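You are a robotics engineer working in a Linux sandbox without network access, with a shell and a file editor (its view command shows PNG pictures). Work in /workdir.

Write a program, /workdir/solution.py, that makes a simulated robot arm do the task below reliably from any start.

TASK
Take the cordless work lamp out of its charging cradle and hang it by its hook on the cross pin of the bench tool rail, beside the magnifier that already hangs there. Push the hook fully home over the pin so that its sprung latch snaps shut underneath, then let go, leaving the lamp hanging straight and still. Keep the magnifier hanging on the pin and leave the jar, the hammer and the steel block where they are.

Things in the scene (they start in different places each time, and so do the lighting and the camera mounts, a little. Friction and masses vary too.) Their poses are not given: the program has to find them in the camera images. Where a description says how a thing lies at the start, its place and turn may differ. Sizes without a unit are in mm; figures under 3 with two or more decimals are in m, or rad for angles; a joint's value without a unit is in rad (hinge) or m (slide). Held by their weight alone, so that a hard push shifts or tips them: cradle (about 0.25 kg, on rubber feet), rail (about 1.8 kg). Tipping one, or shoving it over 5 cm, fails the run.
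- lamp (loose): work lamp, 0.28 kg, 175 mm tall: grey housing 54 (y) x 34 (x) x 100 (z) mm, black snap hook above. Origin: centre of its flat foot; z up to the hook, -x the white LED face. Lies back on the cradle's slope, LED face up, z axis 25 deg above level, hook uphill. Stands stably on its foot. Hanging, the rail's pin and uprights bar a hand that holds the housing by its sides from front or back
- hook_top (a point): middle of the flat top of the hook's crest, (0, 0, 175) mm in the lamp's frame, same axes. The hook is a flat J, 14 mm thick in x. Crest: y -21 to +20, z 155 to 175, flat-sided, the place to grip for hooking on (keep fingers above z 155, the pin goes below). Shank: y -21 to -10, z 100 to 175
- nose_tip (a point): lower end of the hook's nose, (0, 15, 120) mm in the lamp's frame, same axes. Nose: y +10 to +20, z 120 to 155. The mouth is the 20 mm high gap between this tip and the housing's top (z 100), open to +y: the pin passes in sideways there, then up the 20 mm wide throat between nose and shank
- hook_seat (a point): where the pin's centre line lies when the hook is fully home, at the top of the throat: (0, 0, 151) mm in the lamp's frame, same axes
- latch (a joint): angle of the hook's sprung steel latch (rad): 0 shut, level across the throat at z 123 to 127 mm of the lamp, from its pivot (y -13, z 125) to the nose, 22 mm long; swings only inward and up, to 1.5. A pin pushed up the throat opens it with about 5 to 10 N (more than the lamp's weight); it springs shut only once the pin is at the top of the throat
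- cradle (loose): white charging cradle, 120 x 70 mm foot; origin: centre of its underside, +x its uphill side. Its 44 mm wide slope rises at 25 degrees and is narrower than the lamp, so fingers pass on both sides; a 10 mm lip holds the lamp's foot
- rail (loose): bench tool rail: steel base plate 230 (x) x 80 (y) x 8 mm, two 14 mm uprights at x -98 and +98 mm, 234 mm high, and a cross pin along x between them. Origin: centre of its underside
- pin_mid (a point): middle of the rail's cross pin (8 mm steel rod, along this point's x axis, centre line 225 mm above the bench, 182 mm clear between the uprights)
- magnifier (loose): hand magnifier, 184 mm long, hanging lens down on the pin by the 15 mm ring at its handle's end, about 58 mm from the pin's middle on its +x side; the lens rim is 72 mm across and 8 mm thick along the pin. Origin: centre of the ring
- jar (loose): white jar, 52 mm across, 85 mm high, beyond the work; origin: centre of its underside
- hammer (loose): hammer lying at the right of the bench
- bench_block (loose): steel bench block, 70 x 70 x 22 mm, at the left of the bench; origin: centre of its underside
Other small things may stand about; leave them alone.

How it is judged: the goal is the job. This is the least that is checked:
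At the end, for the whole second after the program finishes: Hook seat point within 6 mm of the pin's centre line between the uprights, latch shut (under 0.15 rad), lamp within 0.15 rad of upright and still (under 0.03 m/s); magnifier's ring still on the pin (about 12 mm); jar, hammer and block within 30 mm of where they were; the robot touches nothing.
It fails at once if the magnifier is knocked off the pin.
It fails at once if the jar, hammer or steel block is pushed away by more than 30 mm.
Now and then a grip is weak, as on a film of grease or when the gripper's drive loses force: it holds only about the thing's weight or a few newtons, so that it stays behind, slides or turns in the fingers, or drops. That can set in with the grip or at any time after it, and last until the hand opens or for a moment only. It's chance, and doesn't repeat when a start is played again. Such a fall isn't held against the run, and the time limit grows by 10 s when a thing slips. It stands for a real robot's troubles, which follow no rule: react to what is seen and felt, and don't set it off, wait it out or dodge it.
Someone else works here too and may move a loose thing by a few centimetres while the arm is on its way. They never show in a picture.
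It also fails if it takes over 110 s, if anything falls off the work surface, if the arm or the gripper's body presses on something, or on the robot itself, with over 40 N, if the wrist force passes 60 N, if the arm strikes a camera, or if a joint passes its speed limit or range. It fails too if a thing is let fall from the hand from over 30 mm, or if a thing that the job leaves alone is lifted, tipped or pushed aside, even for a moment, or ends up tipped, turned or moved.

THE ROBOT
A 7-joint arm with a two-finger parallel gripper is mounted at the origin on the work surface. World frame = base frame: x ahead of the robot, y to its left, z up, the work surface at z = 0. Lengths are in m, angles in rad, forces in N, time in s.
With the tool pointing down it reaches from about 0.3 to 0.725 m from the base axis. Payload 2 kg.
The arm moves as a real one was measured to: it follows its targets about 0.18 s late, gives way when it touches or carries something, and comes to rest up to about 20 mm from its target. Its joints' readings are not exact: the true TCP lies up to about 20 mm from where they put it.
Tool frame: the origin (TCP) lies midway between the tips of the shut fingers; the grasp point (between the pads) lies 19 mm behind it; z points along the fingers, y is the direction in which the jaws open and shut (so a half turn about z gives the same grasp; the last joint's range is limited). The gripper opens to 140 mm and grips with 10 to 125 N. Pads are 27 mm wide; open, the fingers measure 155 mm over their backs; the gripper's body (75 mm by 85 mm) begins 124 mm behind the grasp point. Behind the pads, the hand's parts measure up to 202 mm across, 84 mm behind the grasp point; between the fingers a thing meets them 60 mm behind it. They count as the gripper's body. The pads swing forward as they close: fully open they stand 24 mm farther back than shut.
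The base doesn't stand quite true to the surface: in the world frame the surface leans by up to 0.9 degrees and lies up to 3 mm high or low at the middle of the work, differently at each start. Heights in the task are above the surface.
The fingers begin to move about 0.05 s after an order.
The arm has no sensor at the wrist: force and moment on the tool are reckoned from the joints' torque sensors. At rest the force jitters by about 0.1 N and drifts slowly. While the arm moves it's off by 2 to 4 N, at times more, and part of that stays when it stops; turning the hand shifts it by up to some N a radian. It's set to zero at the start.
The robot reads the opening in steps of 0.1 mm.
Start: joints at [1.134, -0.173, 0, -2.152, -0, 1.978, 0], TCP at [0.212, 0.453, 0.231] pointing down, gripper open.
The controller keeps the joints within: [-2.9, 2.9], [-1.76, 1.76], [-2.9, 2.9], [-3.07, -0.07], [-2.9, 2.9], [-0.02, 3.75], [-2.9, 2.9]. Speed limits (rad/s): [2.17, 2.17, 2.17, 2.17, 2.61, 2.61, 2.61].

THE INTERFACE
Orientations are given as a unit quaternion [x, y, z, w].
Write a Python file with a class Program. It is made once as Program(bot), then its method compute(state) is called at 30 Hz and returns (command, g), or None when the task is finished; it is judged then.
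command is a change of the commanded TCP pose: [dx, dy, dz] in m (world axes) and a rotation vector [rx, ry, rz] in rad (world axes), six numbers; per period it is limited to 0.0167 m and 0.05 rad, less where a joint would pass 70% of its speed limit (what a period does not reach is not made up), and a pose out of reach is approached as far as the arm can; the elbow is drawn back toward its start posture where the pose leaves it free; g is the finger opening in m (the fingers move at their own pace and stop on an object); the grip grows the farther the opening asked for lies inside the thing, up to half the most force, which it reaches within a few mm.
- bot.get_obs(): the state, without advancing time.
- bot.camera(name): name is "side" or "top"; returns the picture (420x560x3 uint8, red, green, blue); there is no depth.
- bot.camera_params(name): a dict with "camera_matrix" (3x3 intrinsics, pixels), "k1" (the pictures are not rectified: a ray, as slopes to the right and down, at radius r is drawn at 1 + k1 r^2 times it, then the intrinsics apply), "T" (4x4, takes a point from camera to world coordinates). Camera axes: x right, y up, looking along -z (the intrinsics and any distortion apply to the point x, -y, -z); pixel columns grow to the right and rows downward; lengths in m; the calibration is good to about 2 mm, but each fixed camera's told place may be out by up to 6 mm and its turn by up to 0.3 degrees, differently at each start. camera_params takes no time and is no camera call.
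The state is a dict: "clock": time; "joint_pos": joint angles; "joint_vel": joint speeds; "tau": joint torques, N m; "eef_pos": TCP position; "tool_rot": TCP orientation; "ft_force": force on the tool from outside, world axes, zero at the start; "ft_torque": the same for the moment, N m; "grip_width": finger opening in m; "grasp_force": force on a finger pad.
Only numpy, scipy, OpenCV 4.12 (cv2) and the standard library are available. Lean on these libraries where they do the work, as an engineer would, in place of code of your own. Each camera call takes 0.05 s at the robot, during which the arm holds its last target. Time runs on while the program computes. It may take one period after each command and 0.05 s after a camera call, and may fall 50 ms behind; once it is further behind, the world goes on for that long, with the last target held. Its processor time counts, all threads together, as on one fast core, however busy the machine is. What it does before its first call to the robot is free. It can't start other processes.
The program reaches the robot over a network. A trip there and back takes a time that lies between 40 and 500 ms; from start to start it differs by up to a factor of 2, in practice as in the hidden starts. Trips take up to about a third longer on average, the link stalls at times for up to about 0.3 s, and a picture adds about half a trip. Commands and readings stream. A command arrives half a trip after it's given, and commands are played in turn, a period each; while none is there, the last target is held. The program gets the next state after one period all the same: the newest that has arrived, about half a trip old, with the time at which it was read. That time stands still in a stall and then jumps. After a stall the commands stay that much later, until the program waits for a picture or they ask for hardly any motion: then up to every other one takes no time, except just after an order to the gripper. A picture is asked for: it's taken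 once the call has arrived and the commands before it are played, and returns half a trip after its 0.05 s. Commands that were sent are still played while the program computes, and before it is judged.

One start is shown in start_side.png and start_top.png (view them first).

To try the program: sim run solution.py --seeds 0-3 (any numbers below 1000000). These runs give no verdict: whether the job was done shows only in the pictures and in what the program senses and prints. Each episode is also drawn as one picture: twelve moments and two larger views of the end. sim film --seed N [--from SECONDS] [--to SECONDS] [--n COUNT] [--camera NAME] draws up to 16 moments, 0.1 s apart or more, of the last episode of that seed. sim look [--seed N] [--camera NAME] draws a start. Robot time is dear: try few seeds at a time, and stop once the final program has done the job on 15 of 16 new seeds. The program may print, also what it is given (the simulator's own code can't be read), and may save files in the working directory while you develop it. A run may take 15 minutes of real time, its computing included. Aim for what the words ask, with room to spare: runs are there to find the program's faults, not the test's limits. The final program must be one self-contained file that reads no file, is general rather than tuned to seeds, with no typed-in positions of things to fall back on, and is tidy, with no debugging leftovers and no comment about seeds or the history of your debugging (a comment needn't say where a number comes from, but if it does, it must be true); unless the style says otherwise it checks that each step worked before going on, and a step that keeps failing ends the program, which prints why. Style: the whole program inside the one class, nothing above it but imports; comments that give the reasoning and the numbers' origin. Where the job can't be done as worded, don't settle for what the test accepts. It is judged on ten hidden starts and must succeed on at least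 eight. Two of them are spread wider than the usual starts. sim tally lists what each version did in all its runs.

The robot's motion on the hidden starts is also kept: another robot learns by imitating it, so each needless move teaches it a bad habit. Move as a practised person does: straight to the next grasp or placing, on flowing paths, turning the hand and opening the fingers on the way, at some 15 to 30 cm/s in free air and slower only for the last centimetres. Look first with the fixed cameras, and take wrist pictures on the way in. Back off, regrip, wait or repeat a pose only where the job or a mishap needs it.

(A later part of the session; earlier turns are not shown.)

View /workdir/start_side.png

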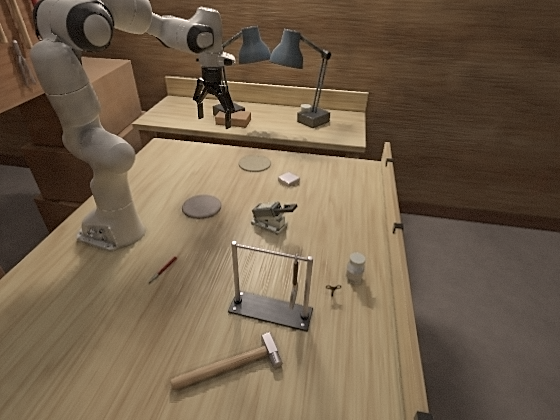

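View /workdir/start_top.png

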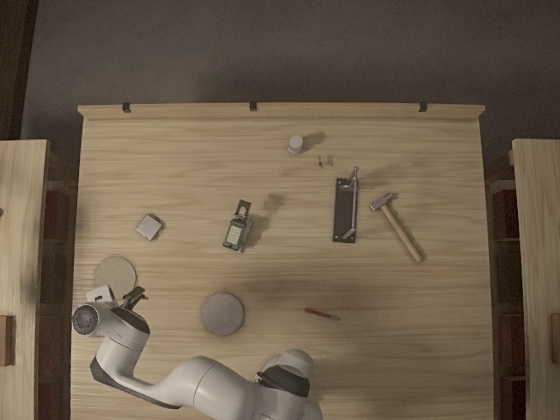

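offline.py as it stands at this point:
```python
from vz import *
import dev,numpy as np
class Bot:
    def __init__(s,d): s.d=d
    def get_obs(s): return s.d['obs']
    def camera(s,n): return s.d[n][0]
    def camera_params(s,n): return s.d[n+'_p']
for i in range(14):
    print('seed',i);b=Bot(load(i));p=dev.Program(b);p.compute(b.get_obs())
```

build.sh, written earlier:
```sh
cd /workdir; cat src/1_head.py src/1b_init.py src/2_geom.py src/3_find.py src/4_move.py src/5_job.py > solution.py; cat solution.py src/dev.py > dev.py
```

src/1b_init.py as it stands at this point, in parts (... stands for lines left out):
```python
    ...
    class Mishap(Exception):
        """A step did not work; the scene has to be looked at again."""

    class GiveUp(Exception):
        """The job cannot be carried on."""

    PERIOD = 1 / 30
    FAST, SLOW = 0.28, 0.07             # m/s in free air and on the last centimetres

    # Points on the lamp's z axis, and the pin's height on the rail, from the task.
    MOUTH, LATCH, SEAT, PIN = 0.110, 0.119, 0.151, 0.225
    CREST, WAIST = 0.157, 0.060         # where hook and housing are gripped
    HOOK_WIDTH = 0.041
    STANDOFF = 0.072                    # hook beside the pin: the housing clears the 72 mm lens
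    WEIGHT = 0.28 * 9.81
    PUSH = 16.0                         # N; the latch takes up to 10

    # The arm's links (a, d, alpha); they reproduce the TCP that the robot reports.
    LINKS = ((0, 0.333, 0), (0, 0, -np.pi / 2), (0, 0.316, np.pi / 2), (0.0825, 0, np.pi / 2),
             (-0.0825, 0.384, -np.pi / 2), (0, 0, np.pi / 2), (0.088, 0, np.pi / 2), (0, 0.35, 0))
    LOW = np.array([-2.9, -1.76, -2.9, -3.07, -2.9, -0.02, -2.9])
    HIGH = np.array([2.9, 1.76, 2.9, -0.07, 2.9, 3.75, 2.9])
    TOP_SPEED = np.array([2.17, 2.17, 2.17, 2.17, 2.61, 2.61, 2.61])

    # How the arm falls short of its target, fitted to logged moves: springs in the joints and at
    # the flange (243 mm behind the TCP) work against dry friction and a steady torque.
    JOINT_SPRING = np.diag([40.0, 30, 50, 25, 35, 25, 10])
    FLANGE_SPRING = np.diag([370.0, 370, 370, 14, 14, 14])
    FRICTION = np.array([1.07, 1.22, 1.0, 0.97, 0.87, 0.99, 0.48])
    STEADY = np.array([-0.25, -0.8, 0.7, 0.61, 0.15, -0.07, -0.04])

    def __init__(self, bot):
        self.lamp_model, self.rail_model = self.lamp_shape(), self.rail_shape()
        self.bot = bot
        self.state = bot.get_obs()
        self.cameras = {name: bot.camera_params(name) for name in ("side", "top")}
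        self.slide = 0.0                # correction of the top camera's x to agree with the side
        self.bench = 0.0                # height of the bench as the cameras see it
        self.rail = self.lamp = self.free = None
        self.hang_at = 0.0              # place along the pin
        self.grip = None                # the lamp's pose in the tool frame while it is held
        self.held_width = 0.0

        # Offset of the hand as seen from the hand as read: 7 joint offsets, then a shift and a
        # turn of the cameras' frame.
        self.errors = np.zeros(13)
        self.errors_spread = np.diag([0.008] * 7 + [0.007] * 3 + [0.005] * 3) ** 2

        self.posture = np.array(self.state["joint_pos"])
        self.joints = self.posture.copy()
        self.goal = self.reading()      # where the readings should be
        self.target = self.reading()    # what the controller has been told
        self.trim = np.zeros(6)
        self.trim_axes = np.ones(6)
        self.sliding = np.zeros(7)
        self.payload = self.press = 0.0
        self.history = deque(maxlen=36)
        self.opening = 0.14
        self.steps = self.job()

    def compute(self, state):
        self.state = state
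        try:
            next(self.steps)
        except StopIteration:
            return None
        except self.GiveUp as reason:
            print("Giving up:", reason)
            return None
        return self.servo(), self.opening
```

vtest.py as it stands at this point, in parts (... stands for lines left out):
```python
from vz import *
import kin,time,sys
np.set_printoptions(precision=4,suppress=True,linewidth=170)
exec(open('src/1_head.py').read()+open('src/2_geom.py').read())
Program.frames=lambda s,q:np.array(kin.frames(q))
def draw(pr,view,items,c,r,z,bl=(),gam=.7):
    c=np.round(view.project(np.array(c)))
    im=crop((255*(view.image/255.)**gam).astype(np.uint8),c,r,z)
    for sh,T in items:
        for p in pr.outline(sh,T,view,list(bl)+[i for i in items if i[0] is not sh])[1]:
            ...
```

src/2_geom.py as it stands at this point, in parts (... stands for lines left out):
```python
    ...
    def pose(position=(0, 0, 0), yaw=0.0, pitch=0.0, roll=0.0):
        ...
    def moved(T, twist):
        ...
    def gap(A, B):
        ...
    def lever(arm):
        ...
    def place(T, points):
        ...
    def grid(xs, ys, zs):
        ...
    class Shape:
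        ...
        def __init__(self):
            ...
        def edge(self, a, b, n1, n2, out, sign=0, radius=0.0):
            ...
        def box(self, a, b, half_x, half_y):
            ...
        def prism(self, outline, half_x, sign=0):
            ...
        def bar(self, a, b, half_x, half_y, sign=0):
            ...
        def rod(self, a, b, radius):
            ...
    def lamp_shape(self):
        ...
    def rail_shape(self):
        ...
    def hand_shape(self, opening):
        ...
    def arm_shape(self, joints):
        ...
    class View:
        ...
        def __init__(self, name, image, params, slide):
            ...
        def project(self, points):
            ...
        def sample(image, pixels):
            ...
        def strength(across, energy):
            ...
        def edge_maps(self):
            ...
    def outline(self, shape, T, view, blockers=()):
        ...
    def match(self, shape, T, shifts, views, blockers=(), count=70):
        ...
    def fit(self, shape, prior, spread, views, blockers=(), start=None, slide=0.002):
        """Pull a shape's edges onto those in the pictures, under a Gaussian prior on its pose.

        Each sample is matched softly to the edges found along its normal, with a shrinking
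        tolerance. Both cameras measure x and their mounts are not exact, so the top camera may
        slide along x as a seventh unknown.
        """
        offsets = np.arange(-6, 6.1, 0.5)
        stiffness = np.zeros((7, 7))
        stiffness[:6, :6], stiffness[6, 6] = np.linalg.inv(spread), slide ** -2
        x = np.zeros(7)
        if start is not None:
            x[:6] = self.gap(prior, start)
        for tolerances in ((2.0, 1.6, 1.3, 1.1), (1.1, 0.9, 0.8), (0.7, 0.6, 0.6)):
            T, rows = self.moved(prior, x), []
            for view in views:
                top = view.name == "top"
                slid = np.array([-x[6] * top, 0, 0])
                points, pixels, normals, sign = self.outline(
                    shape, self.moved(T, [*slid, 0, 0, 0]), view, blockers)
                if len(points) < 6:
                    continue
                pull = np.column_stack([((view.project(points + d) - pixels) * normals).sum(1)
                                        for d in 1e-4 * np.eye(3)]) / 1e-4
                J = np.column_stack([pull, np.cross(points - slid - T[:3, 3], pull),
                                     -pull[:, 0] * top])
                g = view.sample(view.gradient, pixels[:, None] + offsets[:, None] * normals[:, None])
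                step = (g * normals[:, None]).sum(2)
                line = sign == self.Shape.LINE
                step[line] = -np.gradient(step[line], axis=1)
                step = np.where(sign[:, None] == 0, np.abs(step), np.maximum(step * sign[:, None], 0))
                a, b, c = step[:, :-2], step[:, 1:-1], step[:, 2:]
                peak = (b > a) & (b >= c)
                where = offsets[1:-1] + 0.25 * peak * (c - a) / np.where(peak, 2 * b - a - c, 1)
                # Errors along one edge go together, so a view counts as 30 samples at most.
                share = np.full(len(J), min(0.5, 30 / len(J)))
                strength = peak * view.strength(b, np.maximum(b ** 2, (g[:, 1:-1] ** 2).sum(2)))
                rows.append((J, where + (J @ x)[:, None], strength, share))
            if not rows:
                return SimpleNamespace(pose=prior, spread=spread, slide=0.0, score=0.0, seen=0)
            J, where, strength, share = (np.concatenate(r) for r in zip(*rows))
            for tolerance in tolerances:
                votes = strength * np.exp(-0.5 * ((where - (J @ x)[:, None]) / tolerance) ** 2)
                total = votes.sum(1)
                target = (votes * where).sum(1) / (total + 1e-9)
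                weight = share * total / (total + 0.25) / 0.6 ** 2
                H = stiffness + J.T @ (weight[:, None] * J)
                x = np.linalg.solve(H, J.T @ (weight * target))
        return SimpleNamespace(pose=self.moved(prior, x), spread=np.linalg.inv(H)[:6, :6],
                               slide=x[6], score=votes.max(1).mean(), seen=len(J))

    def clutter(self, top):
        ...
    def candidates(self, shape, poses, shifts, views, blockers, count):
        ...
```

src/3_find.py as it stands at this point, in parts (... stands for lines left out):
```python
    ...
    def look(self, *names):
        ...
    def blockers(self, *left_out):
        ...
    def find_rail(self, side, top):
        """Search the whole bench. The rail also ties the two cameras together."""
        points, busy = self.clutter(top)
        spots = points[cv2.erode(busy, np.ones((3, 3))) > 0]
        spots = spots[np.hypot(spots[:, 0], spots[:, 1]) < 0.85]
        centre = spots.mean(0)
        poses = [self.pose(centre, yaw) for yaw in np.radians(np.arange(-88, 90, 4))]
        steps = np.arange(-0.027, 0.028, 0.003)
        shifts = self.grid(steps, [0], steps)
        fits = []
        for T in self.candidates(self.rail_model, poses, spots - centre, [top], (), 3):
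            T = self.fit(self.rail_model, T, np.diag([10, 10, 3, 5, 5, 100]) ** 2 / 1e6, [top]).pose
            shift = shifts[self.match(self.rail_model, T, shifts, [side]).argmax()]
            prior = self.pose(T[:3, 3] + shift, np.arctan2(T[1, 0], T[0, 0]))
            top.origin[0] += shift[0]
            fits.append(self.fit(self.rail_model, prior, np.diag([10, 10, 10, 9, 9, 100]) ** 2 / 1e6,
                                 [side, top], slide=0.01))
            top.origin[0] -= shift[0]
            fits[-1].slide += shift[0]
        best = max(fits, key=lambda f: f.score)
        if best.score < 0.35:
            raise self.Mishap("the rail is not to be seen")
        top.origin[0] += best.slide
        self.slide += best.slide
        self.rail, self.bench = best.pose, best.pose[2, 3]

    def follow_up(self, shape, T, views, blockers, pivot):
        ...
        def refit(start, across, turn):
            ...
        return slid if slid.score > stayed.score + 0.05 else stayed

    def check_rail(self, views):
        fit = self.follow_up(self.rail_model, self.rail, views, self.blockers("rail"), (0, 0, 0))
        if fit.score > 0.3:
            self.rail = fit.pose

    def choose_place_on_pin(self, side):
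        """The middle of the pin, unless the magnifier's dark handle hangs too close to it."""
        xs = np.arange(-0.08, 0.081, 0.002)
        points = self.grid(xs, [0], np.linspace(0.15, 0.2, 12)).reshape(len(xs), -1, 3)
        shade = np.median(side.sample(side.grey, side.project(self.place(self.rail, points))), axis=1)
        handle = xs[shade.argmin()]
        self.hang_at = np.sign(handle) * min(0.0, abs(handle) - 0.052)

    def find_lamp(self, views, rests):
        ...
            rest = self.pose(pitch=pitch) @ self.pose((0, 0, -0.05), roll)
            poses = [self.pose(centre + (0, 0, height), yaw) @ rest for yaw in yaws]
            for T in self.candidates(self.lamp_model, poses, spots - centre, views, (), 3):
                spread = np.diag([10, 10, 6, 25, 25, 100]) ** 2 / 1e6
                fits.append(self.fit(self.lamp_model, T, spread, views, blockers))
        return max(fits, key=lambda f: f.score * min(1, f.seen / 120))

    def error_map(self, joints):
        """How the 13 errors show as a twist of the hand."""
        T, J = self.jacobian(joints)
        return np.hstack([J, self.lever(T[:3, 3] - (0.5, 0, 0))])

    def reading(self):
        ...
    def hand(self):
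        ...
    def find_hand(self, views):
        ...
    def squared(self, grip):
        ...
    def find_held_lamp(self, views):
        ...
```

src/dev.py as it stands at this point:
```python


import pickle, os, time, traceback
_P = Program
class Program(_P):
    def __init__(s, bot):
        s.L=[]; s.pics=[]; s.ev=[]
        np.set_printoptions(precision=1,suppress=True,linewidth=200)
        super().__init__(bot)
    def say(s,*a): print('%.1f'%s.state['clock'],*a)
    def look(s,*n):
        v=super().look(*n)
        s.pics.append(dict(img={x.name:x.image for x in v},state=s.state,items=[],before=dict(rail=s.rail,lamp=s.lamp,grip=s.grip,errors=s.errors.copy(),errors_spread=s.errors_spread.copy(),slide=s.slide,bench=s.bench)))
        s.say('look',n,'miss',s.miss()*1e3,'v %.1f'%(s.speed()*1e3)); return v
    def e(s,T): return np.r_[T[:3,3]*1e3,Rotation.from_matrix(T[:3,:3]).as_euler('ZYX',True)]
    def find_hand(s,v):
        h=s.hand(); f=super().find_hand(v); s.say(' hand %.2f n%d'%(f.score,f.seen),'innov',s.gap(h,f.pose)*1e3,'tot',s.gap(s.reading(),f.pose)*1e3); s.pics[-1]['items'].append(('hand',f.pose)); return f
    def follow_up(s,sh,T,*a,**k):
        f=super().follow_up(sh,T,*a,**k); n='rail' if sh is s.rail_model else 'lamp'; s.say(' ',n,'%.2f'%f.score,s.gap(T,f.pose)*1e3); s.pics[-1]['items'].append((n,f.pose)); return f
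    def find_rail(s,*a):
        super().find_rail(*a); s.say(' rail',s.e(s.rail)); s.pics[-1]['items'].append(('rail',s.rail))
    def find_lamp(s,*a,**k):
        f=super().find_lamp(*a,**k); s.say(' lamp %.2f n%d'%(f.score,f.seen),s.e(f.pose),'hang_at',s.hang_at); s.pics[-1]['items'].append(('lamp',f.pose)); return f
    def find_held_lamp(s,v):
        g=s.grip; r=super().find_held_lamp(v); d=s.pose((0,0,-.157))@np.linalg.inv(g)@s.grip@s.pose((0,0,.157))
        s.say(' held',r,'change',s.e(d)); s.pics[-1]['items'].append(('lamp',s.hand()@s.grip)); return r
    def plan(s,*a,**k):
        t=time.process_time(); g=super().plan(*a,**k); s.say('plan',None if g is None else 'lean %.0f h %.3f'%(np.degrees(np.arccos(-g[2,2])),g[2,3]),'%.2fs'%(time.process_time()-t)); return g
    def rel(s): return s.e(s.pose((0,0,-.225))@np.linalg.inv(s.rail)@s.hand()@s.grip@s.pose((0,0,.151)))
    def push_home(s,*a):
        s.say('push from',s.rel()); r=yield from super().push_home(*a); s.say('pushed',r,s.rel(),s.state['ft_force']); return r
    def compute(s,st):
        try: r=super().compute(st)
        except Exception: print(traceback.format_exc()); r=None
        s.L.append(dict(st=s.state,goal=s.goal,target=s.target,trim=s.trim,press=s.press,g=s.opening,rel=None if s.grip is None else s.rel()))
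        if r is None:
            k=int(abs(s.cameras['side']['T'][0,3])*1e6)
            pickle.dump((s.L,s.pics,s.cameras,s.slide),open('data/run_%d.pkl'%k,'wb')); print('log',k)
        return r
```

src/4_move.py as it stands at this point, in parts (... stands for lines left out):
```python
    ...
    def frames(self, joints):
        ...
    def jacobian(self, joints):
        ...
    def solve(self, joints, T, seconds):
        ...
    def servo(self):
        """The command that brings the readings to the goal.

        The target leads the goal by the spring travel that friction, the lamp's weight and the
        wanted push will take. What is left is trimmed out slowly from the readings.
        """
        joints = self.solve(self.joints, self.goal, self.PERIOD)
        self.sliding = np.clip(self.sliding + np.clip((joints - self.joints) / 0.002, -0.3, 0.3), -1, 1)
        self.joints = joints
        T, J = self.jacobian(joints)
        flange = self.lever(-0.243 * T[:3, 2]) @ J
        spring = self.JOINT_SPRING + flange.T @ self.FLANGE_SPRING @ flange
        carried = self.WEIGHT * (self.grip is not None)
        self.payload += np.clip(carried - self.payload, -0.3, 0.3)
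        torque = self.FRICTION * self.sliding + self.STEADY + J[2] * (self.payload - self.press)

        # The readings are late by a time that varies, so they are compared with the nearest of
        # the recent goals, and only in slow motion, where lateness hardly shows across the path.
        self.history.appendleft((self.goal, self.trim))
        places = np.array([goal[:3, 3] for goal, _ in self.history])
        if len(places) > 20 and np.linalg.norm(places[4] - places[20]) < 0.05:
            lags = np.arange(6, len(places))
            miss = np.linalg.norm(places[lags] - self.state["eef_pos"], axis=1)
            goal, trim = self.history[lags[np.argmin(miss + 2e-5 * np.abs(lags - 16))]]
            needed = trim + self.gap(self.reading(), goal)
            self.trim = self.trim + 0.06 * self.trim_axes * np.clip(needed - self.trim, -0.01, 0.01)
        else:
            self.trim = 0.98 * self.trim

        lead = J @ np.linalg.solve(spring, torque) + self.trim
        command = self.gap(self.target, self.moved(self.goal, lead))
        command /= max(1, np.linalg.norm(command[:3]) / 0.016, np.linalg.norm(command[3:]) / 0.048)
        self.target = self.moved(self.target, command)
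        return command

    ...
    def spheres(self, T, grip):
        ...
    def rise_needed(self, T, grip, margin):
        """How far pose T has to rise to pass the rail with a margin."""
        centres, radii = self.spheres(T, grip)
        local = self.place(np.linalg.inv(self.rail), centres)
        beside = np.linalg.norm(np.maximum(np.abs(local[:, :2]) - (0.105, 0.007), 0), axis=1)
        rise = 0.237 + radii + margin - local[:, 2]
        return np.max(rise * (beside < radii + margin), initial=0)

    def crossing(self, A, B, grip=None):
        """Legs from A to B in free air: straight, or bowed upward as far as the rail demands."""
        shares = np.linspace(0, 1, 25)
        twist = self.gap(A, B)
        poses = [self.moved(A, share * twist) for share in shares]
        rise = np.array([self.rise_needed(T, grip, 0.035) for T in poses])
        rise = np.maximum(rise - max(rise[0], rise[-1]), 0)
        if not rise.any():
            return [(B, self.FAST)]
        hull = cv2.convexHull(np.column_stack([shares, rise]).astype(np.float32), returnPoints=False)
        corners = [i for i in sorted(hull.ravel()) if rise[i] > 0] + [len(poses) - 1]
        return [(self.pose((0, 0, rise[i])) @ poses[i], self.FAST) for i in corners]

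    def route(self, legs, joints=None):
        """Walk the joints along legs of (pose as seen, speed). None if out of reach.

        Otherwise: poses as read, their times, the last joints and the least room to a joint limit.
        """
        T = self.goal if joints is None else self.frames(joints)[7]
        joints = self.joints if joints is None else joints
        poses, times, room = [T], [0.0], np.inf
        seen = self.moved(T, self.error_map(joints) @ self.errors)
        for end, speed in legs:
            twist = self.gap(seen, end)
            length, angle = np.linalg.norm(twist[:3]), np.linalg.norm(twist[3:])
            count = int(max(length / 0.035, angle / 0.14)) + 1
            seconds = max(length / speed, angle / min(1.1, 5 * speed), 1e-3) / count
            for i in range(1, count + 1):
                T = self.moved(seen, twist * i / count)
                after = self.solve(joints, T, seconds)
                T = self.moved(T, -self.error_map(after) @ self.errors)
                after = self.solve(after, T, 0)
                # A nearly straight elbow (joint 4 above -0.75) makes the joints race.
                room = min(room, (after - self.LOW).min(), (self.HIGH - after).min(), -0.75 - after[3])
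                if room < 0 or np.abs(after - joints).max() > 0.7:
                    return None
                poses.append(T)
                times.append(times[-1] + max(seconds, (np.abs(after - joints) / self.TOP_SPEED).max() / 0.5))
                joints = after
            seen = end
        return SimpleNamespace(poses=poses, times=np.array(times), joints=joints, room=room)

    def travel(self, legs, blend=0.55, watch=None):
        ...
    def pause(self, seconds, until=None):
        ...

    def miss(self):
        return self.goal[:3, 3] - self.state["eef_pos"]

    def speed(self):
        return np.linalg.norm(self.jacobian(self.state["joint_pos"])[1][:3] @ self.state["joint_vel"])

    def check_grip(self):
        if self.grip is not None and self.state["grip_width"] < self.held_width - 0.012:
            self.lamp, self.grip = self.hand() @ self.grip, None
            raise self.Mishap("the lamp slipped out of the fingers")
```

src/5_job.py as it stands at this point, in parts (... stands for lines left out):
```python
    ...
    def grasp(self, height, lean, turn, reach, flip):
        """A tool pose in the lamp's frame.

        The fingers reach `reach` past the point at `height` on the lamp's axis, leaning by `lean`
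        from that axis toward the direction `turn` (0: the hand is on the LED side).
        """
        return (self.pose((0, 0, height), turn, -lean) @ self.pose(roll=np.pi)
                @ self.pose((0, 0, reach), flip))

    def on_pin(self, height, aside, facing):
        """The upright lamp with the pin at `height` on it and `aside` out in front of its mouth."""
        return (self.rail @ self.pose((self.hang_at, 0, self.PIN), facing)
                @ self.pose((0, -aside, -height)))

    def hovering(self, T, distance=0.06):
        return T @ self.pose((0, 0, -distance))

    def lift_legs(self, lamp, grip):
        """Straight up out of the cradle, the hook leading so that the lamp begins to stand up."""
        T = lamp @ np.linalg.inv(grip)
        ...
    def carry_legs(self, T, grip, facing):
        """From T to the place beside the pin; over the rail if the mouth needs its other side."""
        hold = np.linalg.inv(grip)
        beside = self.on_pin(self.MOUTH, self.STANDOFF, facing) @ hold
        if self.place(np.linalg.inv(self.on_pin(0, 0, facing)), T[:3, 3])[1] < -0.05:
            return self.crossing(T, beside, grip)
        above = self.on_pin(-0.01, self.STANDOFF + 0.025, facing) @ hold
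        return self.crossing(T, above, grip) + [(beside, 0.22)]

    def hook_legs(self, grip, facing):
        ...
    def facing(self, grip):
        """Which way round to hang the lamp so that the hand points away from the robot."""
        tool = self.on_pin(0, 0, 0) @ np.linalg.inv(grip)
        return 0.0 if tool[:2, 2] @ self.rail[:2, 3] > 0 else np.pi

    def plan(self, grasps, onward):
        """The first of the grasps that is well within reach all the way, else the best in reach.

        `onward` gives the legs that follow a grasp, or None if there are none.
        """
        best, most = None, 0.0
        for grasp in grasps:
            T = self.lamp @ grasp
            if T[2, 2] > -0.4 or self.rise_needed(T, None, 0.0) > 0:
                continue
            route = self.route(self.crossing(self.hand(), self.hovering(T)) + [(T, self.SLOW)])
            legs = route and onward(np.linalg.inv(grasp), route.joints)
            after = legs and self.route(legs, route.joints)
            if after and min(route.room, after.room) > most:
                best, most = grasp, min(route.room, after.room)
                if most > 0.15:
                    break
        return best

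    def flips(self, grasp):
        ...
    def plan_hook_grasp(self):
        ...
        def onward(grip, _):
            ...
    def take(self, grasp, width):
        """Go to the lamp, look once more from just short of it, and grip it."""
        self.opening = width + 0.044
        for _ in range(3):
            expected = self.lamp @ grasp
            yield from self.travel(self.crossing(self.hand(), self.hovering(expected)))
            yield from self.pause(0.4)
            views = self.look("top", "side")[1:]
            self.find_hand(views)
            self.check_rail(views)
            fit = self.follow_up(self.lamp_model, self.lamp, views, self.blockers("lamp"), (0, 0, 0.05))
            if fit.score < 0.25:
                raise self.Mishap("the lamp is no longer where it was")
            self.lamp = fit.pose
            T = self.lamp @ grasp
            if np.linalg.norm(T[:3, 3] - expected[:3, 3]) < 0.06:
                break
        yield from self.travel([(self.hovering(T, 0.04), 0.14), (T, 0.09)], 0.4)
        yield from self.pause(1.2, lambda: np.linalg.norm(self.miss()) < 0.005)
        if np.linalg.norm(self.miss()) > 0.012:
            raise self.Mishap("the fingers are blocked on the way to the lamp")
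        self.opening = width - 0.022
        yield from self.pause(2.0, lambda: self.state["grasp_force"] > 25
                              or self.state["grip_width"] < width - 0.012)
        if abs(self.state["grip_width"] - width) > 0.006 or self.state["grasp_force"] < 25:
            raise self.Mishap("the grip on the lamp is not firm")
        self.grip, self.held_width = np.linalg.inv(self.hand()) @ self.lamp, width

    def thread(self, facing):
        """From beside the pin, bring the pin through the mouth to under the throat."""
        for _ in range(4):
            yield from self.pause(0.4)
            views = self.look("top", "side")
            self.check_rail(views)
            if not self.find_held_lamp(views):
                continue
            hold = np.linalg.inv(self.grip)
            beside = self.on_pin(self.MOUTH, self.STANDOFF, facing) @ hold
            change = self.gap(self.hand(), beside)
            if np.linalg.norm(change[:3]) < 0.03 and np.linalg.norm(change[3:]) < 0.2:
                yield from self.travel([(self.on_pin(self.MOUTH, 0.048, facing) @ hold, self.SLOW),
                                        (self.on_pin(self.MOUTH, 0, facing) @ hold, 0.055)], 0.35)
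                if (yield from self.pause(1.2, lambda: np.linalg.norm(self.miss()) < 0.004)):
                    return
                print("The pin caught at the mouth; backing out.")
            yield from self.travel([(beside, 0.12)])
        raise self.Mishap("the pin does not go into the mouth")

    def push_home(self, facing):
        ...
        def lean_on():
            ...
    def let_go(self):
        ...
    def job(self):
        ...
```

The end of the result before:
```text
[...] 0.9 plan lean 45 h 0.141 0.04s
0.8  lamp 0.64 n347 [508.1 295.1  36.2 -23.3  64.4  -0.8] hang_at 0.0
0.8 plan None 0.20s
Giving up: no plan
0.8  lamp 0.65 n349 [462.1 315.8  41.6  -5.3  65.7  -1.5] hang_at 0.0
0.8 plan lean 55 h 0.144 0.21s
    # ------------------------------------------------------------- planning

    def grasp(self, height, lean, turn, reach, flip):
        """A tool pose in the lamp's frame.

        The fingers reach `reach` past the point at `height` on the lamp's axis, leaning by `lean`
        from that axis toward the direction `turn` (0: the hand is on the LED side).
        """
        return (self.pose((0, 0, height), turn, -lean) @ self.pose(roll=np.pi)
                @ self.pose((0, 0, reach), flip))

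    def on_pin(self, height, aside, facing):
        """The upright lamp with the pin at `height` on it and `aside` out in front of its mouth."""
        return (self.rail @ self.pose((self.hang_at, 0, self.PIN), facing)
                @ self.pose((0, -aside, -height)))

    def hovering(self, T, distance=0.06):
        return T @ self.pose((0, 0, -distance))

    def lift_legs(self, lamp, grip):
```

```bash
cd /workdir; python3 - <<'E'
def sub(f,*pairs):
    s=open(f).read()
    for a,b in pairs:
        assert a in s,(f,a)
        s=s.replace(a,b)
    open(f,'w').write(s)
def cut(f,a,b,new):
    s=open(f).read();i=s.index(a);j=s.index(b,i) if b else len(s);open(f,'w').write(s[:i]+new+s[j:])

sub('src/1b_init.py',
("CREST, WAIST = 0.157, 0.060         # where hook and housing are gripped\n    HOOK_WIDTH = 0.041\n",
 "CREST, WAIST = 0.158, 0.070         # where hook and housing are gripped\n    HOOK_WIDTH = 0.041\n    DEEPER = 0.002                      # on average the hook seats this much below where seen\n"),
("PUSH = 16.0                         # N; the latch takes up to 10","PUSH = 20.0                         # N at most; twice what the latch takes\n\n    # Edge scores: a right fit gives 0.4 to 0.8, a wrong one mostly under 0.3.\n    SEEN, SURE = 0.32, 0.45\n\n    # Ways for the lamp to rest: its axis' angle from upright, its turn about that axis, and the\n    # height of the housing's middle (measured for the cradle).\n    IN_CRADLE = (np.radians(65), 0, 0.063)\n    RESTS = (IN_CRADLE, (0, 0, 0.05), (np.pi / 2, 0, 0.017), (np.pi / 2, np.pi, 0.017),\n             (np.pi / 2, np.pi / 2, 0.027), (np.pi / 2, -np.pi / 2, 0.027))"),
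("        self.rail = self.lamp = self.free = None\n        self.hang_at = 0.0              # place along the pin\n",
 "        self.rail = self.lamp = None\n        self.rested = None              # where the lamp lay when it was last gripped\n        self.floor = None               # bench points, and how far each is from any clutter\n        self.facing = 0.0               # the lamp's turn on the pin, 0 or pi\n"),
("        self.history = deque(maxlen=36)\n","        self.history = deque(maxlen=36)\n        self.track = deque(maxlen=6)\n"),
("        self.state = state\n        try:","        self.state = state\n        self.track.append(state)\n        try:"))

sub('src/2_geom.py',
("return SimpleNamespace(pose=prior, spread=spread, slide=0.0, score=0.0, seen=0)","return SimpleNamespace(pose=prior, spread=spread, slide=0.0, score=0.0, support=0.0)"),
("""        return SimpleNamespace(pose=self.moved(prior, x), spread=np.linalg.inv(H)[:6, :6],
                               slide=x[6], score=votes.max(1).mean(), seen=len(J))""",
"""        # The score is the share of the outline that was found; the support also grows with its length.
        found = votes.max(1)
        return SimpleNamespace(pose=self.moved(prior, x), spread=np.linalg.inv(H)[:6, :6], slide=x[6],
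                               score=found.sum() / max(len(found), 50), support=(found - 0.3).sum())"""))

f='src/3_find.py'
sub(f,("if best.score < 0.35:\n            raise self.Mishap(\"the rail is not to be seen\")","if best.score < self.SEEN:\n            raise self.GiveUp(\"the rail is not to be seen\")"),
("if fit.score > 0.3:\n            self.rail","if fit.score > self.SURE:\n            self.rail"))
cut(f,'    def choose_place_on_pin','    def error_map','''    def find_lamp(self, views, rests, yaws, slant):
        """Search the bench for the lamp resting in one of the given ways, give or take a slant."""
        points, busy = self.clutter(views[-1])
        spots = points[busy > 0]
        spots = spots[np.hypot(spots[:, 0], spots[:, 1]) < 0.85]
        centre, blockers, fits = spots.mean(0), self.blockers("lamp"), []
        lever = self.lever(np.array([0, 0, -0.02]))
        spread = lever @ np.diag([0.01, 0.01, 0.006, slant, slant, 0.1]) ** 2 @ lever.T
        for pitch, turn, height in rests:
            rest = self.pose(pitch=pitch) @ self.pose((0, 0, -0.05), turn)
            poses = [self.pose(centre + (0, 0, height), yaw) @ rest for yaw in np.radians(yaws)]
            for T in self.candidates(self.lamp_model, poses, spots - centre, views, (), 3):
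                fits.append(self.fit(self.lamp_model, T, spread, views, blockers))
        return max(fits, key=lambda f: f.support)

    def fit_hanging(self, T, views, along, height):
        """Fit the lamp near pose T as a pendulum on the pin."""
        axes = self.lever(T[:3, 3] - self.place(T, (0, 0, self.SEAT))) @ np.kron(np.eye(2), T[:3, :3])
        spread = axes @ np.diag([along, 0.0003, height, 0.04, 0.02, 0.02]) ** 2 @ axes.T
        return self.fit(self.lamp_model, T, spread, views, self.blockers("lamp"))

    def find_hanging(self, views):
        """Search the pin for the lamp, hanging anywhere between its latch and its seat."""
        T = self.on_pin(self.SEAT, 0, self.facing)
        shifts = self.grid(np.arange(-0.04, 0.041, 0.002), [0], np.arange(-0.004, 0.039, 0.002))
        starts = self.candidates(self.lamp_model, [T], shifts @ T[:3, :3].T, views,
                                 self.blockers("lamp"), 1)
        return max((self.fit_hanging(start, views, 0.006, 0.004) for start in [T, *starts]),
                   key=lambda f: f.score)

    def pin_in(self, lamp):
        """Where the pin crosses the hook's plane: (y, z) in the frame of the lamp."""
        rail = np.linalg.inv(lamp) @ self.rail
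        point = self.place(rail, (0, 0, self.PIN))
        return (point - rail[:3, 0] * point[0] / (rail[0, 0] + 1e-9))[1:]

    def hooked(self, lamp):
        """Whether the pin is in the hook's throat."""
        y, z = self.pin_in(lamp)
        return abs(y) < 0.011 and 0.11 < z < 0.165 and lamp[2, 2] > 0.9

''')
cut(f,'    def find_held_lamp',None,'''    def find_held_lamp(self, views, slip):
        """Measure the grip, which may have slipped that far. Returns whether the lamp was seen.

        Between the pads the lamp can only slide and turn in their plane.
        """
        hand = self.find_hand(views)
        blockers = self.blockers("lamp")
        pads = hand.pose @ self.pose((0, 0, -0.02))
        in_pads = self.pose((0, 0, 0.02)) @ self.squared(self.grip)
        steps = np.arange(-slip, slip + 0.001, 0.003)
        shifts = self.grid(steps, [0], steps) @ pads[:3, :3].T
        poses = [pads @ self.pose(pitch=turn) @ in_pads for turn in np.radians(np.arange(-72, 73, 4))]
        axes = np.kron(np.eye(2), pads[:3, :3])
        # A square grip reads 1.7 mm under the width; a wider reading means the lamp sits askew.
        askew = 0.003 + 50 * max(0.0, self.state["grip_width"] - self.held_width + 0.0015)
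        play = axes @ np.diag([0.005, 0.0003, 0.005, askew, 0.06, askew]) ** 2 @ axes.T
        fits = []
        for T in [pads @ in_pads, *self.candidates(self.lamp_model, poses, shifts, views, blockers, 3)]:
            A, B = (self.lever(T[:3, 3] - P[:3, 3]) for P in (hand.pose, pads))
            fits.append(self.fit(self.lamp_model, T, A @ hand.spread @ A.T + B @ play @ B.T,
                                 views, blockers))
        fit = max(fits, key=lambda f: f.score)
        if fit.score > self.SEEN:
            self.grip = np.linalg.inv(self.hand()) @ fit.pose
        return fit.score > self.SEEN

''')

f='src/4_move.py'
sub(f,("""            self.trim = self.trim + 0.06 * self.trim_axes * np.clip(needed - self.trim, -0.01, 0.01)
        else:
            self.trim = 0.98 * self.trim
""","""            change = 0.06 * self.trim_axes * np.clip(needed - self.trim, -0.01, 0.01)
            self.trim = np.clip(self.trim + change, -self.MOST_TRIM, self.MOST_TRIM)
        else:
            self.trim = 0.98 * self.trim
"""),("joint 4 above -0.75","joint 4 above -0.65"),("-0.75 - after[3]","-0.65 - after[3]"))
sub('src/1b_init.py',("-0.07, -0.04])\n","-0.07, -0.04])\n    MOST_TRIM = np.array([0.015] * 3 + [0.04] * 3)\n"))
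cut(f,'    def crossing','    def crossing','''    def rail_clearance(self, T, grip=None):
        """The least distance from the hand at pose T to the uprights, the pin and the magnifier."""
        centres, radii = self.spheres(T, grip)
        local = self.place(np.linalg.inv(self.rail), centres)[:, None]
        middles = np.array([(-0.098, 0, 0.117), (0.098, 0, 0.117), (0, 0, self.PIN),
                            (0.058, 0, 0.17), (0.058, 0, 0.085)])
        halves = np.array([(0.007, 0.007, 0.117), (0.007, 0.007, 0.117), (0.098, 0.004, 0.004),
                           (0.008, 0.008, 0.06), (0.006, 0.036, 0.036)])
        distance = np.linalg.norm(np.maximum(np.abs(local - middles) - halves, 0), axis=2)
        return (distance.min(1) - radii).min()

    def bench_clearance(self, T, grip):
        """The least room between clutter and the parts that are lower than the 85 mm jar allows."""
        centres, radii = self.spheres(T, grip)
        points, room = self.floor
        low = centres[:, 2] - radii < self.bench + 0.1
        nearest = np.linalg.norm(points[:, None, :2] - centres[low, :2], axis=2).argmin(0)
        return np.min(room[nearest] - radii[low], initial=1.0)

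''')
cut(f,'    def speed','    def check_grip','''    def still(self):
        """Whether the readings show the hand at rest. A stalled link does not count."""
        first = self.track[0]
        return (self.state["clock"] - first["clock"] > 0.12
                and np.linalg.norm(self.state["eef_pos"] - first["eef_pos"]) < 0.0007)

    def arrive(self, within):
        """Wait for the lagging arm to reach the goal. Returns False if something holds it back."""
        def over():
            miss = np.linalg.norm(self.miss())
            return miss < within or (miss > 0.012 and self.still())

        yield from self.pause(2.0, over)
        return np.linalg.norm(self.miss()) < within

''')
E
cat > src/5_job.py <<'E'
    # ------------------------------------------------------------- planning

    def grasp(self, height, lean, turn, reach, flip):
        """A tool pose in the lamp's frame.

        The fingers reach `reach` past the point at `height` on the lamp's axis, leaning from that
        axis by `lean` degrees toward the direction `turn` (0: the hand is on the LED side).
        """
        return (self.pose((0, 0, height), turn, -np.radians(lean)) @ self.pose(roll=np.pi)
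                @ self.pose((0, 0, reach), flip))

    def on_pin(self, height, aside, facing):
        """The upright lamp at the pin's middle, the pin at `height` on it and `aside` to its +y."""
        return (self.rail @ self.pose((0, 0, self.PIN - self.DEEPER), facing)
                @ self.pose((0, -aside, -height)))

    def hovering(self, T, distance=0.06):
        return T @ self.pose((0, 0, -distance))

    def facing_for(self, grip):
        """Which way round to hang the lamp so that the hand points away from the robot."""
        tool = self.on_pin(0, 0, 0) @ np.linalg.inv(grip)
        return 0.0 if tool[:2, 2] @ self.rail[:2, 3] > 0 else np.pi

    def lift_legs(self, T, grip):
        """Straight up, clear of the cradle, the lamp beginning to come upright on the way."""
        righting = 0.35 * np.cross((T @ grip)[:3, 2], (0, 0, 1))
        rise = 0.1 if self.place(grip, (0, 0, self.WAIST))[2] > 0.01 else 0.13
        return [(self.moved(T, [0, 0, 0.02, 0, 0, 0]), 0.12),
                (self.moved(T, [0, 0, rise, *righting]), 0.22)]

    def carry_legs(self, T, grip, facing):
        """From T to the place beside the pin; over the rail if the mouth needs its other side."""
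        hold = np.linalg.inv(grip)
        beside = self.on_pin(self.MOUTH, self.STANDOFF, facing) @ hold
        if self.place(np.linalg.inv(self.on_pin(0, 0, facing)), T[:3, 3])[1] < -0.05:
            return self.crossing(T, beside, grip)
        above = self.on_pin(-0.01, self.STANDOFF + 0.025, facing) @ hold
        return self.crossing(T, above, grip) + [(beside, 0.22)]

    def hang_legs(self, T, grip, joints):
        """The whole way from gripping at T to the seat, or None if it is out of reach."""
        facing = self.facing_for(grip)
        legs = self.lift_legs(T, grip)
        legs += self.carry_legs(legs[-1][0], grip, facing)
        legs += [(self.on_pin(height, 0, facing) @ np.linalg.inv(grip), self.SLOW)
                 for height in (self.MOUTH, self.SEAT)]
        return legs if self.route(legs, joints) else None

    def stand_legs(self, T, grip, joints):
        """The way from T to just above a bare spot, the lamp upright, or None if there is none."""
        lift = self.lift_legs(T, grip) if T[2, 3] < self.bench + 0.2 else []
        start = lift[-1][0] if lift else T
        points, room = self.floor
        radius = np.hypot(points[:, 0], points[:, 1])
        local = self.place(np.linalg.inv(self.rail), points)
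        spots = points[(room > 0.065) & (radius > 0.42) & (radius < 0.72) & (np.abs(local[:, 1]) > 0.15)]
        detour = sum(np.linalg.norm(spots - end[:3, 3], axis=1) for end in (T, self.rail))
        # A hand that leans far needs the arm stretched, so the outer spots come first.
        spots = spots[np.argsort(detour - 2 * np.minimum(np.hypot(spots[:, 0], spots[:, 1]), 0.62))]
        hold = np.linalg.inv(grip)
        for _ in range(8):
            if not len(spots):
                break
            spot = self.place(self.rail, self.place(np.linalg.inv(self.rail), spots[0]) * (1, 1, 0))
            spots = spots[np.linalg.norm(spots - spots[0], axis=1) > 0.08]
            outward = np.arctan2(spot[1], spot[0]) - np.arctan2(hold[1, 2], hold[0, 2])
            for aside in (0, 0.6, -0.6, 1.2, -1.2):
                down = self.pose(spot, outward + aside) @ hold
                if self.rail_clearance(down, grip) < 0.04 or self.bench_clearance(down, grip) < 0.015:
                    continue
                above, near = (self.pose((0, 0, z)) @ down for z in (0.09, 0.015))
                legs = lift + self.crossing(start, above, grip) + [(near, 0.16)]
                route = self.route(legs, joints)
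                if route and route.room > 0.1:
                    return legs
        return None

    def plan(self, grasps, onward):
        """The first of the grasps that is well within reach all the way, else the best in reach.

        `onward` gives the legs that follow the grasp. Room to the joints' limits is in rad.
        """
        best, most = None, 0.05
        for grasp in grasps:
            T = self.lamp @ grasp
            if T[2, 2] > -0.4 or min(self.rail_clearance(P) for P in (T, self.hovering(T))) < 0:
                continue
            route = self.route(self.crossing(self.hand(), self.hovering(T)) + [(T, self.SLOW)])
            legs = route and route.room > most and onward(T, np.linalg.inv(grasp), route.joints)
            room = min(route.room, self.route(legs, route.joints).room) if legs else 0
            if room > most:
                best, most = grasp, room
                if most > 0.15:
                    break
        return best

    def hook_grasps(self):
        """A lean near 45 degrees shares the lamp's 65 degree turn well between cradle and pin.

        Reaching 21 mm past the hook's plane covers its ends with the pads, but not its mouth.
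        """
        turns = sorted((0, np.pi), key=lambda t: -np.cos(t) * self.lamp[:2, 0] @ self.lamp[:2, 3])
        return [self.grasp(self.CREST, lean, turn, 0.021, flip) for flip in (0, np.pi)
                for turn in turns for lean in (45, 50, 40, 55, 35, 60, 30, 65, 25, 20)]

    def housing_grasps(self):
        """Grasps across the housing from the face that is up, and the width that they span."""
        quarter = np.argmin([self.lamp[2, 0], self.lamp[2, 1], -self.lamp[2, 0], -self.lamp[2, 1]])
        # The fingertips' corners stay 6 mm above the bench.
        spare = self.place(self.lamp, (0, 0, self.WAIST))[2] - self.bench - 0.006
        grasps = [self.grasp(self.WAIST, lean, quarter * np.pi / 2,
                             min(0.015, spare - 0.0135 * np.cos(np.radians(lean))), flip)
                  for lean in (55, 50, 60, 45, 65, 70, 75, 80) for flip in (0, np.pi)]
        return grasps, (0.054, 0.034)[quarter % 2]

    # --------------------------------------------------------------- the steps

    def survey(self):
        """The first look: rail, lamp, hand, and the bare parts of the bench."""
        side, top = views = self.look("side", "top")
        self.find_rail(side, top)
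        fit = self.find_lamp(views, [self.IN_CRADLE], np.arange(-88, 90, 8), 0.02)
        if fit.score < self.SURE:
            fit = self.find_lamp(views, self.RESTS, np.arange(0, 360, 10), 0.05)
        if fit.score < self.SEEN:
            raise self.GiveUp("the lamp is not to be seen")
        self.lamp = fit.pose
        self.find_hand(views)
        points, busy = self.clutter(top)
        room = 0.007 * cv2.distanceTransform(1 - busy, cv2.DIST_L2, 3)
        self.floor = points[::2, ::2].reshape(-1, 3), room[::2, ::2].ravel()

    def take(self, grasp, width):
        """Go to the lamp, look once more from just short of it, and grip it."""
        self.opening = width + 0.044
        T = self.lamp @ grasp
        for _ in range(3):
            expected = T
            yield from self.travel(self.crossing(self.hand(), self.hovering(T)))
            yield from self.pause(self.SETTLE)
            views = self.look("side")
            self.find_hand(views)
            self.check_rail(views)
            fit = self.follow_up(self.lamp_model, self.lamp, views, self.blockers("lamp"), (0, 0, 0.05))
            if fit.score < self.SEEN:
                raise self.Mishap("the lamp is no longer where it was")
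            self.lamp = self.rested = fit.pose
            T = self.lamp @ grasp
            if np.linalg.norm(T[:3, 3] - expected[:3, 3]) < 0.06:
                break
        yield from self.travel([(self.hovering(T, 0.045), 0.14), (T, 0.09)], 0.4)
        yield from self.arrive(0.005)
        if np.linalg.norm(self.miss()) > 0.012:
            raise self.Mishap("the fingers are blocked on the way to the lamp")
        self.held_width = width
        for _ in range(2):
            self.opening = width - 0.022
            yield from self.pause(1.8, lambda: self.state["grasp_force"] > 40
                                  or self.state["grip_width"] < width - 0.012)
            if abs(self.state["grip_width"] - width) > 0.006:
                break
            if self.state["grasp_force"] > 25:
                self.grip = self.squared(np.linalg.inv(self.hand()) @ self.lamp)
                return
            print("The grip is weak; gripping again.")
            yield from self.open_fingers()
        raise self.Mishap("the fingers got no firm hold of the lamp")

    def thread(self):
        """From beside the pin, measure the grip and bring the pin in through the mouth."""
        # Should the pin catch, the next tries go a little lower and a little higher.
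        heights = [self.MOUTH - 0.004, self.MOUTH + 0.004, self.MOUTH]
        for _ in range(6):
            yield from self.pause(self.SETTLE)
            views = self.look("top", "side")
            self.check_rail(views)
            if not self.find_held_lamp(views, 0.024):
                continue
            hold = np.linalg.inv(self.grip)
            corners = self.place(hold, [(0.0135, 0, 0), (-0.0135, 0, 0)])
            if corners[:, 2].min() < 0.116:
                raise self.Mishap("the lamp has slid so that the fingers cover its mouth")
            beside, near, inside = (self.on_pin(heights[-1], aside, self.facing) @ hold
                                    for aside in (self.STANDOFF, 0.048, 0))
            change = self.gap(self.hand(), beside)
            if np.linalg.norm(change[:3]) < 0.03 and np.linalg.norm(change[3:]) < 0.2:
                # The rail rocks under 3 N, so no trim may push on along the way in.
                self.trim_axes = np.array([0, 0, 1, 1, 1, 1])
                yield from self.travel([(near, 0.08), (inside, 0.06)], 0.35)
                way = self.rail[:3, 1]
                if (yield from self.pause(1.6, lambda: abs(self.miss() @ way) < 0.0045)):
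                    return
                print("The pin caught at the mouth; backing out.")
                heights.pop()
            yield from self.travel([(beside, 0.12)])
            self.trim_axes = np.ones(6)
            if not heights:
                break
        raise self.Mishap("the pin does not go into the mouth")

    def push_home(self):
        """Press the hook down past its latch. Returns whether it stopped hard at the seat."""
        home = self.on_pin(self.SEAT, 0, self.facing) @ np.linalg.inv(self.grip)
        route = self.route([(home, self.SLOW)])
        if route is None:
            raise self.Mishap("the seat is out of reach")
        depth, free = route.poses[-1][2, 3], self.state["ft_force"][2]

        def seated():
            return (abs(self.state["eef_pos"][2] - depth) < 0.008 and self.still()
                    and self.state["ft_force"][2] - free > 11)

        def lean_on():
            """The push grows from the latch on; it ends if the hand sinks past the seat."""
            if self.goal[2, 3] - depth < self.SEAT - self.LATCH:
                self.press = min(self.PUSH, self.press + 0.33)
            return seated() or self.state["eef_pos"][2] < depth - 0.008

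        self.trim_axes = np.array([0, 0, 0, 1, 1, 1])
        yield from self.travel([(home, 0.06)], 0.3, lean_on)
        yield from self.pause(3.0, lean_on)
        success = seated()
        # Ease off where the hook has centred itself, so that the arm will not jump when it lets go.
        self.goal = self.moved(self.goal, [*-self.miss(), 0, 0, 0])
        while self.press > 0:
            self.press = max(0.0, self.press - (1.5 if success else 3.0))
            yield
        return success

    def hang(self):
        """With the lamp in hand beside the pin: hook it on and let go."""
        for _ in range(3):
            yield from self.thread()
            entered = self.hand()
            if (yield from self.push_home()):
                break
            yield from self.pause(self.SETTLE)
            views = self.look("top", "side")
            self.check_rail(views)
            self.find_held_lamp(views, 0.048)
            if self.hooked(self.hand() @ self.grip):
                print("The lamp is on the pin, but no seat was felt.")
                break
            print("The pin is not in the throat; backing out.")
            self.trim_axes = np.ones(6)
            beside = self.on_pin(self.MOUTH, self.STANDOFF, self.facing) @ np.linalg.inv(self.grip)
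            yield from self.travel([(entered, self.SLOW), (beside, self.SLOW)], 0.3)
        else:
            raise self.Mishap("the hook keeps missing the pin")
        yield from self.let_go(0.045)

    def stand(self):
        """Stand the held lamp on a bare spot of the bench and let go."""
        legs = self.stand_legs(self.hand(), self.grip, None)
        if legs is None:
            raise self.GiveUp("no place to stand the lamp is in reach")
        yield from self.travel(legs)
        self.trim_axes = np.array([0, 0, 0, 1, 1, 1])
        # The soft arm stays above its goal once the foot is down.
        for depth in (0.027, 0.04, 0.053):
            yield from self.travel([(self.pose((0, 0, -depth)) @ legs[-1][0], 0.05)], 0.3)
            yield from self.pause(1.5, self.still)
            if self.miss()[2] < -0.004:
                break
        else:
            raise self.GiveUp("the lamp's foot does not meet the bench")
        self.goal = self.moved(self.goal, [*-self.miss(), 0, 0, 0])
        yield from self.let_go(self.bench + 0.19 - self.hand()[2, 3])
        foot = [*self.lamp[:2, 3], (legs[-1][0] @ np.linalg.inv(self.released))[2, 3]]
        self.lamp = self.pose(foot, np.arctan2(self.lamp[1, 0], self.lamp[0, 0]))

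    def open_fingers(self):
        self.opening = max(self.opening, self.held_width + 0.04)
        yield from self.pause(2.0, lambda: self.state["grip_width"] > self.held_width + 0.008)

    def let_go(self, rise):
        """Open the fingers and draw them back and up."""
        if self.grip is not None:
            self.lamp, self.grip = self.hand() @ self.grip, None
            yield from self.pause(0.2)
        self.press = 0.0
        yield from self.open_fingers()
        self.history.clear()
        self.trim_axes = np.ones(6)
        for back in (0.04, 0.02, 0.0):
            legs = [(self.pose((0, 0, rise + 0.04 - back)) @ self.hovering(self.hand(), back), 0.18)]
            if self.route(legs):
                yield from self.travel(legs, 0.4)
                break

    def relocate(self):
        """Find the lamp again after letting go of it or losing it."""
        yield from self.pause(self.SETTLE)
        side = self.look("side")
        if np.linalg.norm(self.lamp[:3, 3] - self.on_pin(self.SEAT, 0, 0)[:3, 3]) < 0.1:
            self.check_rail(side)
            fit = self.find_hanging(side)
            if fit.score > self.SEEN:
                self.lamp = fit.pose
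                return
        if self.rested is not None:
            fit = self.follow_up(self.lamp_model, self.rested, side, self.blockers("lamp"), (0, 0, 0.05))
            if fit.score > self.SURE and np.linalg.norm(self.gap(self.rested, fit.pose)[:3]) < 0.01:
                self.lamp = fit.pose
                return
        # It has fallen. That takes both cameras, so the arm swings out of the top one's view.
        bearing = np.arctan2(self.lamp[1, 3], self.lamp[0, 3])
        for swing in np.copysign(0.8, bearing) * np.array([1, -1]):
            lookout = self.pose(yaw=bearing + swing) @ self.pose((0.42, 0, 0.33), roll=np.pi)
            ways = [self.crossing(self.hand(), lookout @ self.pose(yaw=flip)) for flip in (0, np.pi)]
            ways = [legs for legs in ways if self.route(legs)]
            if ways:
                yield from self.travel(ways[0])
                yield from self.pause(self.SETTLE)
            views = self.look("side", "top")
            self.check_rail(views)
            fit = self.find_lamp(views, self.RESTS, np.arange(0, 360, 10), 0.1)
            if fit.score > self.SEEN:
                self.lamp = fit.pose
                return
        raise self.GiveUp("the lamp is nowhere to be seen")

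    def watch_swing(self):
        """Wait until the lamp hangs still. Returns whether it does.

        It swings with a period near 0.7 s, so 0.03 m/s at the foot is 6.5 mm from end to end.
        Uneven pauses keep the pictures from catching the same moment of each swing.
        """
        feet = deque([self.fit_hanging(self.lamp, self.views, 0.0005, 0.0002).pose[:2, 3]], maxlen=4)
        for count in range(30):
            yield from self.pause(0.15 * (count % 3))
            feet.append(self.fit_hanging(self.lamp, self.look("side"), 0.0005, 0.0002).pose[:2, 3])
            if len(feet) == 4 and np.linalg.norm(np.ptp(feet, axis=0)) < 0.0035:
                return True
        return False

    def attempt(self):
        """Do the next thing that the lamp's present pose calls for."""
        if self.hooked(self.lamp):
            grasp = self.plan(self.hook_grasps(), lambda T, grip, joints: [(T, self.SLOW)])
            if grasp is None:
                raise self.GiveUp("the hook is out of reach on the pin")
            yield from self.take(grasp, self.HOOK_WIDTH)
            yield from self.push_home()
            yield from self.let_go(0.045)
            yield from self.relocate()
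            return
        # Lying flat, the hook is too near the bench for the fingers to cover it.
        raised = self.place(self.lamp, (0, 0, self.CREST))[2] > self.bench + 0.05
        grasp = self.plan(self.hook_grasps(), self.hang_legs) if raised else None
        if grasp is not None:
            yield from self.take(grasp, self.HOOK_WIDTH)
            self.facing = self.facing_for(self.grip)
            legs = self.lift_legs(self.hand(), self.grip)
            yield from self.travel(legs + self.carry_legs(legs[-1][0], self.grip, self.facing))
            yield from self.hang()
            yield from self.relocate()
            return
        grasps, width = self.housing_grasps()
        if self.lamp[2, 2] > 0.9:
            grasps, width = self.hook_grasps(), self.HOOK_WIDTH
        grasp = self.plan(grasps, self.stand_legs)
        if grasp is None:
            raise self.GiveUp("no grip on the lamp is in reach")
        yield from self.take(grasp, width)
        yield from self.stand()

    def recover(self):
        """After a mishap: get the hand empty and clear, and know where the lamp is."""
        self.press, self.trim_axes = 0.0, np.ones(6)
        if self.grip is not None and not self.hooked(self.hand() @ self.grip):
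            try:
                yield from self.stand()
                return
            except self.Mishap as mishap:
                print("Mishap:", mishap)
        self.goal = self.moved(self.goal, [0, 0, min(0.0, -self.miss()[2]) * 0, 0, 0, 0])
        yield from self.let_go(0.05)
        yield from self.relocate()

    def job(self):
        self.survey()
        for _ in range(8):
            try:
                yield from self.attempt()
            except self.Mishap as mishap:
                print("Mishap:", mishap)
                yield from self.recover()
            # Hanging on its latch the lamp is 32 mm higher than at the seat.
            if self.hooked(self.lamp) and self.pin_in(self.lamp)[1] > self.SEAT - 0.009:
                if not (yield from self.watch_swing()):
                    raise self.GiveUp("the lamp hangs on the pin but keeps swinging")
                print("The lamp hangs on the pin, latched and still.")
                return
        raise self.GiveUp("eight attempts did not get the lamp onto its seat")
E
python3 - <<'E'
import os;os.chdir('/workdir')
def sub(f,*pairs):
    s=open(f).read()
    for a,b in pairs:
        assert a in s,(f,a)
        s=s.replace(a,b)
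    open(f,'w').write(s)
sub('src/5_job.py',
("        self.goal = self.moved(self.goal, [0, 0, min(0.0, -self.miss()[2]) * 0, 0, 0, 0])\n",""),
("""        yield from self.let_go(self.bench + 0.19 - self.hand()[2, 3])
        foot = [*self.lamp[:2, 3], (legs[-1][0] @ np.linalg.inv(self.released))[2, 3]]
        self.lamp = self.pose(foot, np.arctan2(self.lamp[1, 0], self.lamp[0, 0]))
""","""        yield from self.let_go(max(0.03, self.bench + 0.19 - self.hand()[2, 3]))
        self.lamp = self.pose(self.on_bench(self.lamp[:3, 3]), np.arctan2(self.lamp[1, 0], self.lamp[0, 0]))
"""),
("self.place(self.rail, self.place(np.linalg.inv(self.rail), spots[0]) * (1, 1, 0))","self.on_bench(spots[0])"),
("    def hovering(",'''    def on_bench(self, point):
        """The point of the bench below a point. The rail's base tells how the bench leans."""
        return self.place(self.rail, self.place(np.linalg.inv(self.rail), point) * (1, 1, 0))

    def hovering('''),
("self.place(self.lamp, (0, 0, self.WAIST))[2] - self.bench - 0.006","waist[2] - self.on_bench(waist)[2] - 0.006"),
("        # The fingertips' corners stay","        waist = self.place(self.lamp, (0, 0, self.WAIST))\n        # The fingertips' corners stay"),
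("        rise = 0.1 if self.place(grip, (0, 0, self.WAIST))[2] > 0.01 else 0.13\n","        rise = max(0.1, self.bench + 0.15 - T[2, 3])\n"),
("""        feet = deque([self.fit_hanging(self.lamp, self.views, 0.0005, 0.0002).pose[:2, 3]], maxlen=4)
""","""        feet = deque(maxlen=4)
"""),
("""        side = self.look("side")
        if np""","""        side = self.look("side")
        if np"""))
sub('src/1b_init.py',("    FAST, SLOW","    SETTLE = 0.4                        # s for the lagging arm to stop before a picture\n    FAST, SLOW"))
sub('src/dev.py',("' hand %.2f n%d'%(f.score,f.seen)","' hand %.2f'%(f.score)"),("' lamp %.2f n%d'%(f.score,f.seen),s.e(f.pose),'hang_at',s.hang_at","' lamp %.2f sup %.0f'%(f.score,f.support),s.e(f.pose)"),
("'miss',s.miss()*1e3,'v %.1f'%(s.speed()*1e3))","'miss',s.miss()*1e3) if len(s.pics)>1 and not s.quiet else 0"),("s.L=[];","s.quiet=False; s.L=[];"),
("def find_held_lamp(s,v):\n        g=s.grip; r=super().find_held_lamp(v)","def find_held_lamp(s,v,*a):\n        g=s.grip; r=super().find_held_lamp(v,*a)"),
("s.say(' held',r,","s.say(' held',r,'w %.1f'%(s.state['grip_width']*1e3),"),
("    def compute(s,st):","""    def find_hanging(s,v):
        f=super().find_hanging(v); s.say(' hanging %.2f'%f.score,s.pin_in(f.pose)*1e3); s.pics[-1]['items'].append(('lamp',f.pose)); return f
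    def fit_hanging(s,*a):
        f=super().fit_hanging(*a)
        if s.quiet: s.feet.append(s.place(np.linalg.inv(s.rail),f.pose[:3,3])[:2]*1e3)
        return f
    def watch_swing(s):
        s.quiet=True; s.feet=[]; r=yield from super().watch_swing(); s.say('feet',*np.array(s.feet).T); return r
    def compute(s,st):"""))
E
sh build.sh; OMP_NUM_THREADS=1 python3 offline.py | grep -v "rail\|hand\|lamp 0"
```

```text
seed 0
0.6 plan lean 45 h 0.143 0.04s
seed 1
0.8 plan lean 45 h 0.143 0.05s
seed 2
0.7 plan lean 55 h 0.146 0.10s
seed 3
0.7 plan lean 35 h 0.141 0.22s
seed 4
0.9 plan lean 55 h 0.146 0.09s
seed 5
0.6 plan lean 45 h 0.143 0.06s
seed 6
0.9 plan lean 45 h 0.143 0.05s
seed 7
0.7 plan lean 45 h 0.143 0.06s
seed 8
0.6 plan lean 45 h 0.143 0.05s
seed 9
0.8 plan lean 45 h 0.143 0.05s
seed 10
0.7 plan None 0.37s
0.7 plan lean 55 h 0.061 0.06s
seed 11
0.9 plan lean 45 h 0.143 0.05s
seed 12
0.8 plan None 0.36s
0.8 plan lean 55 h 0.061 0.05s
seed 13
0.8 plan lean 55 h 0.146 0.38s
```

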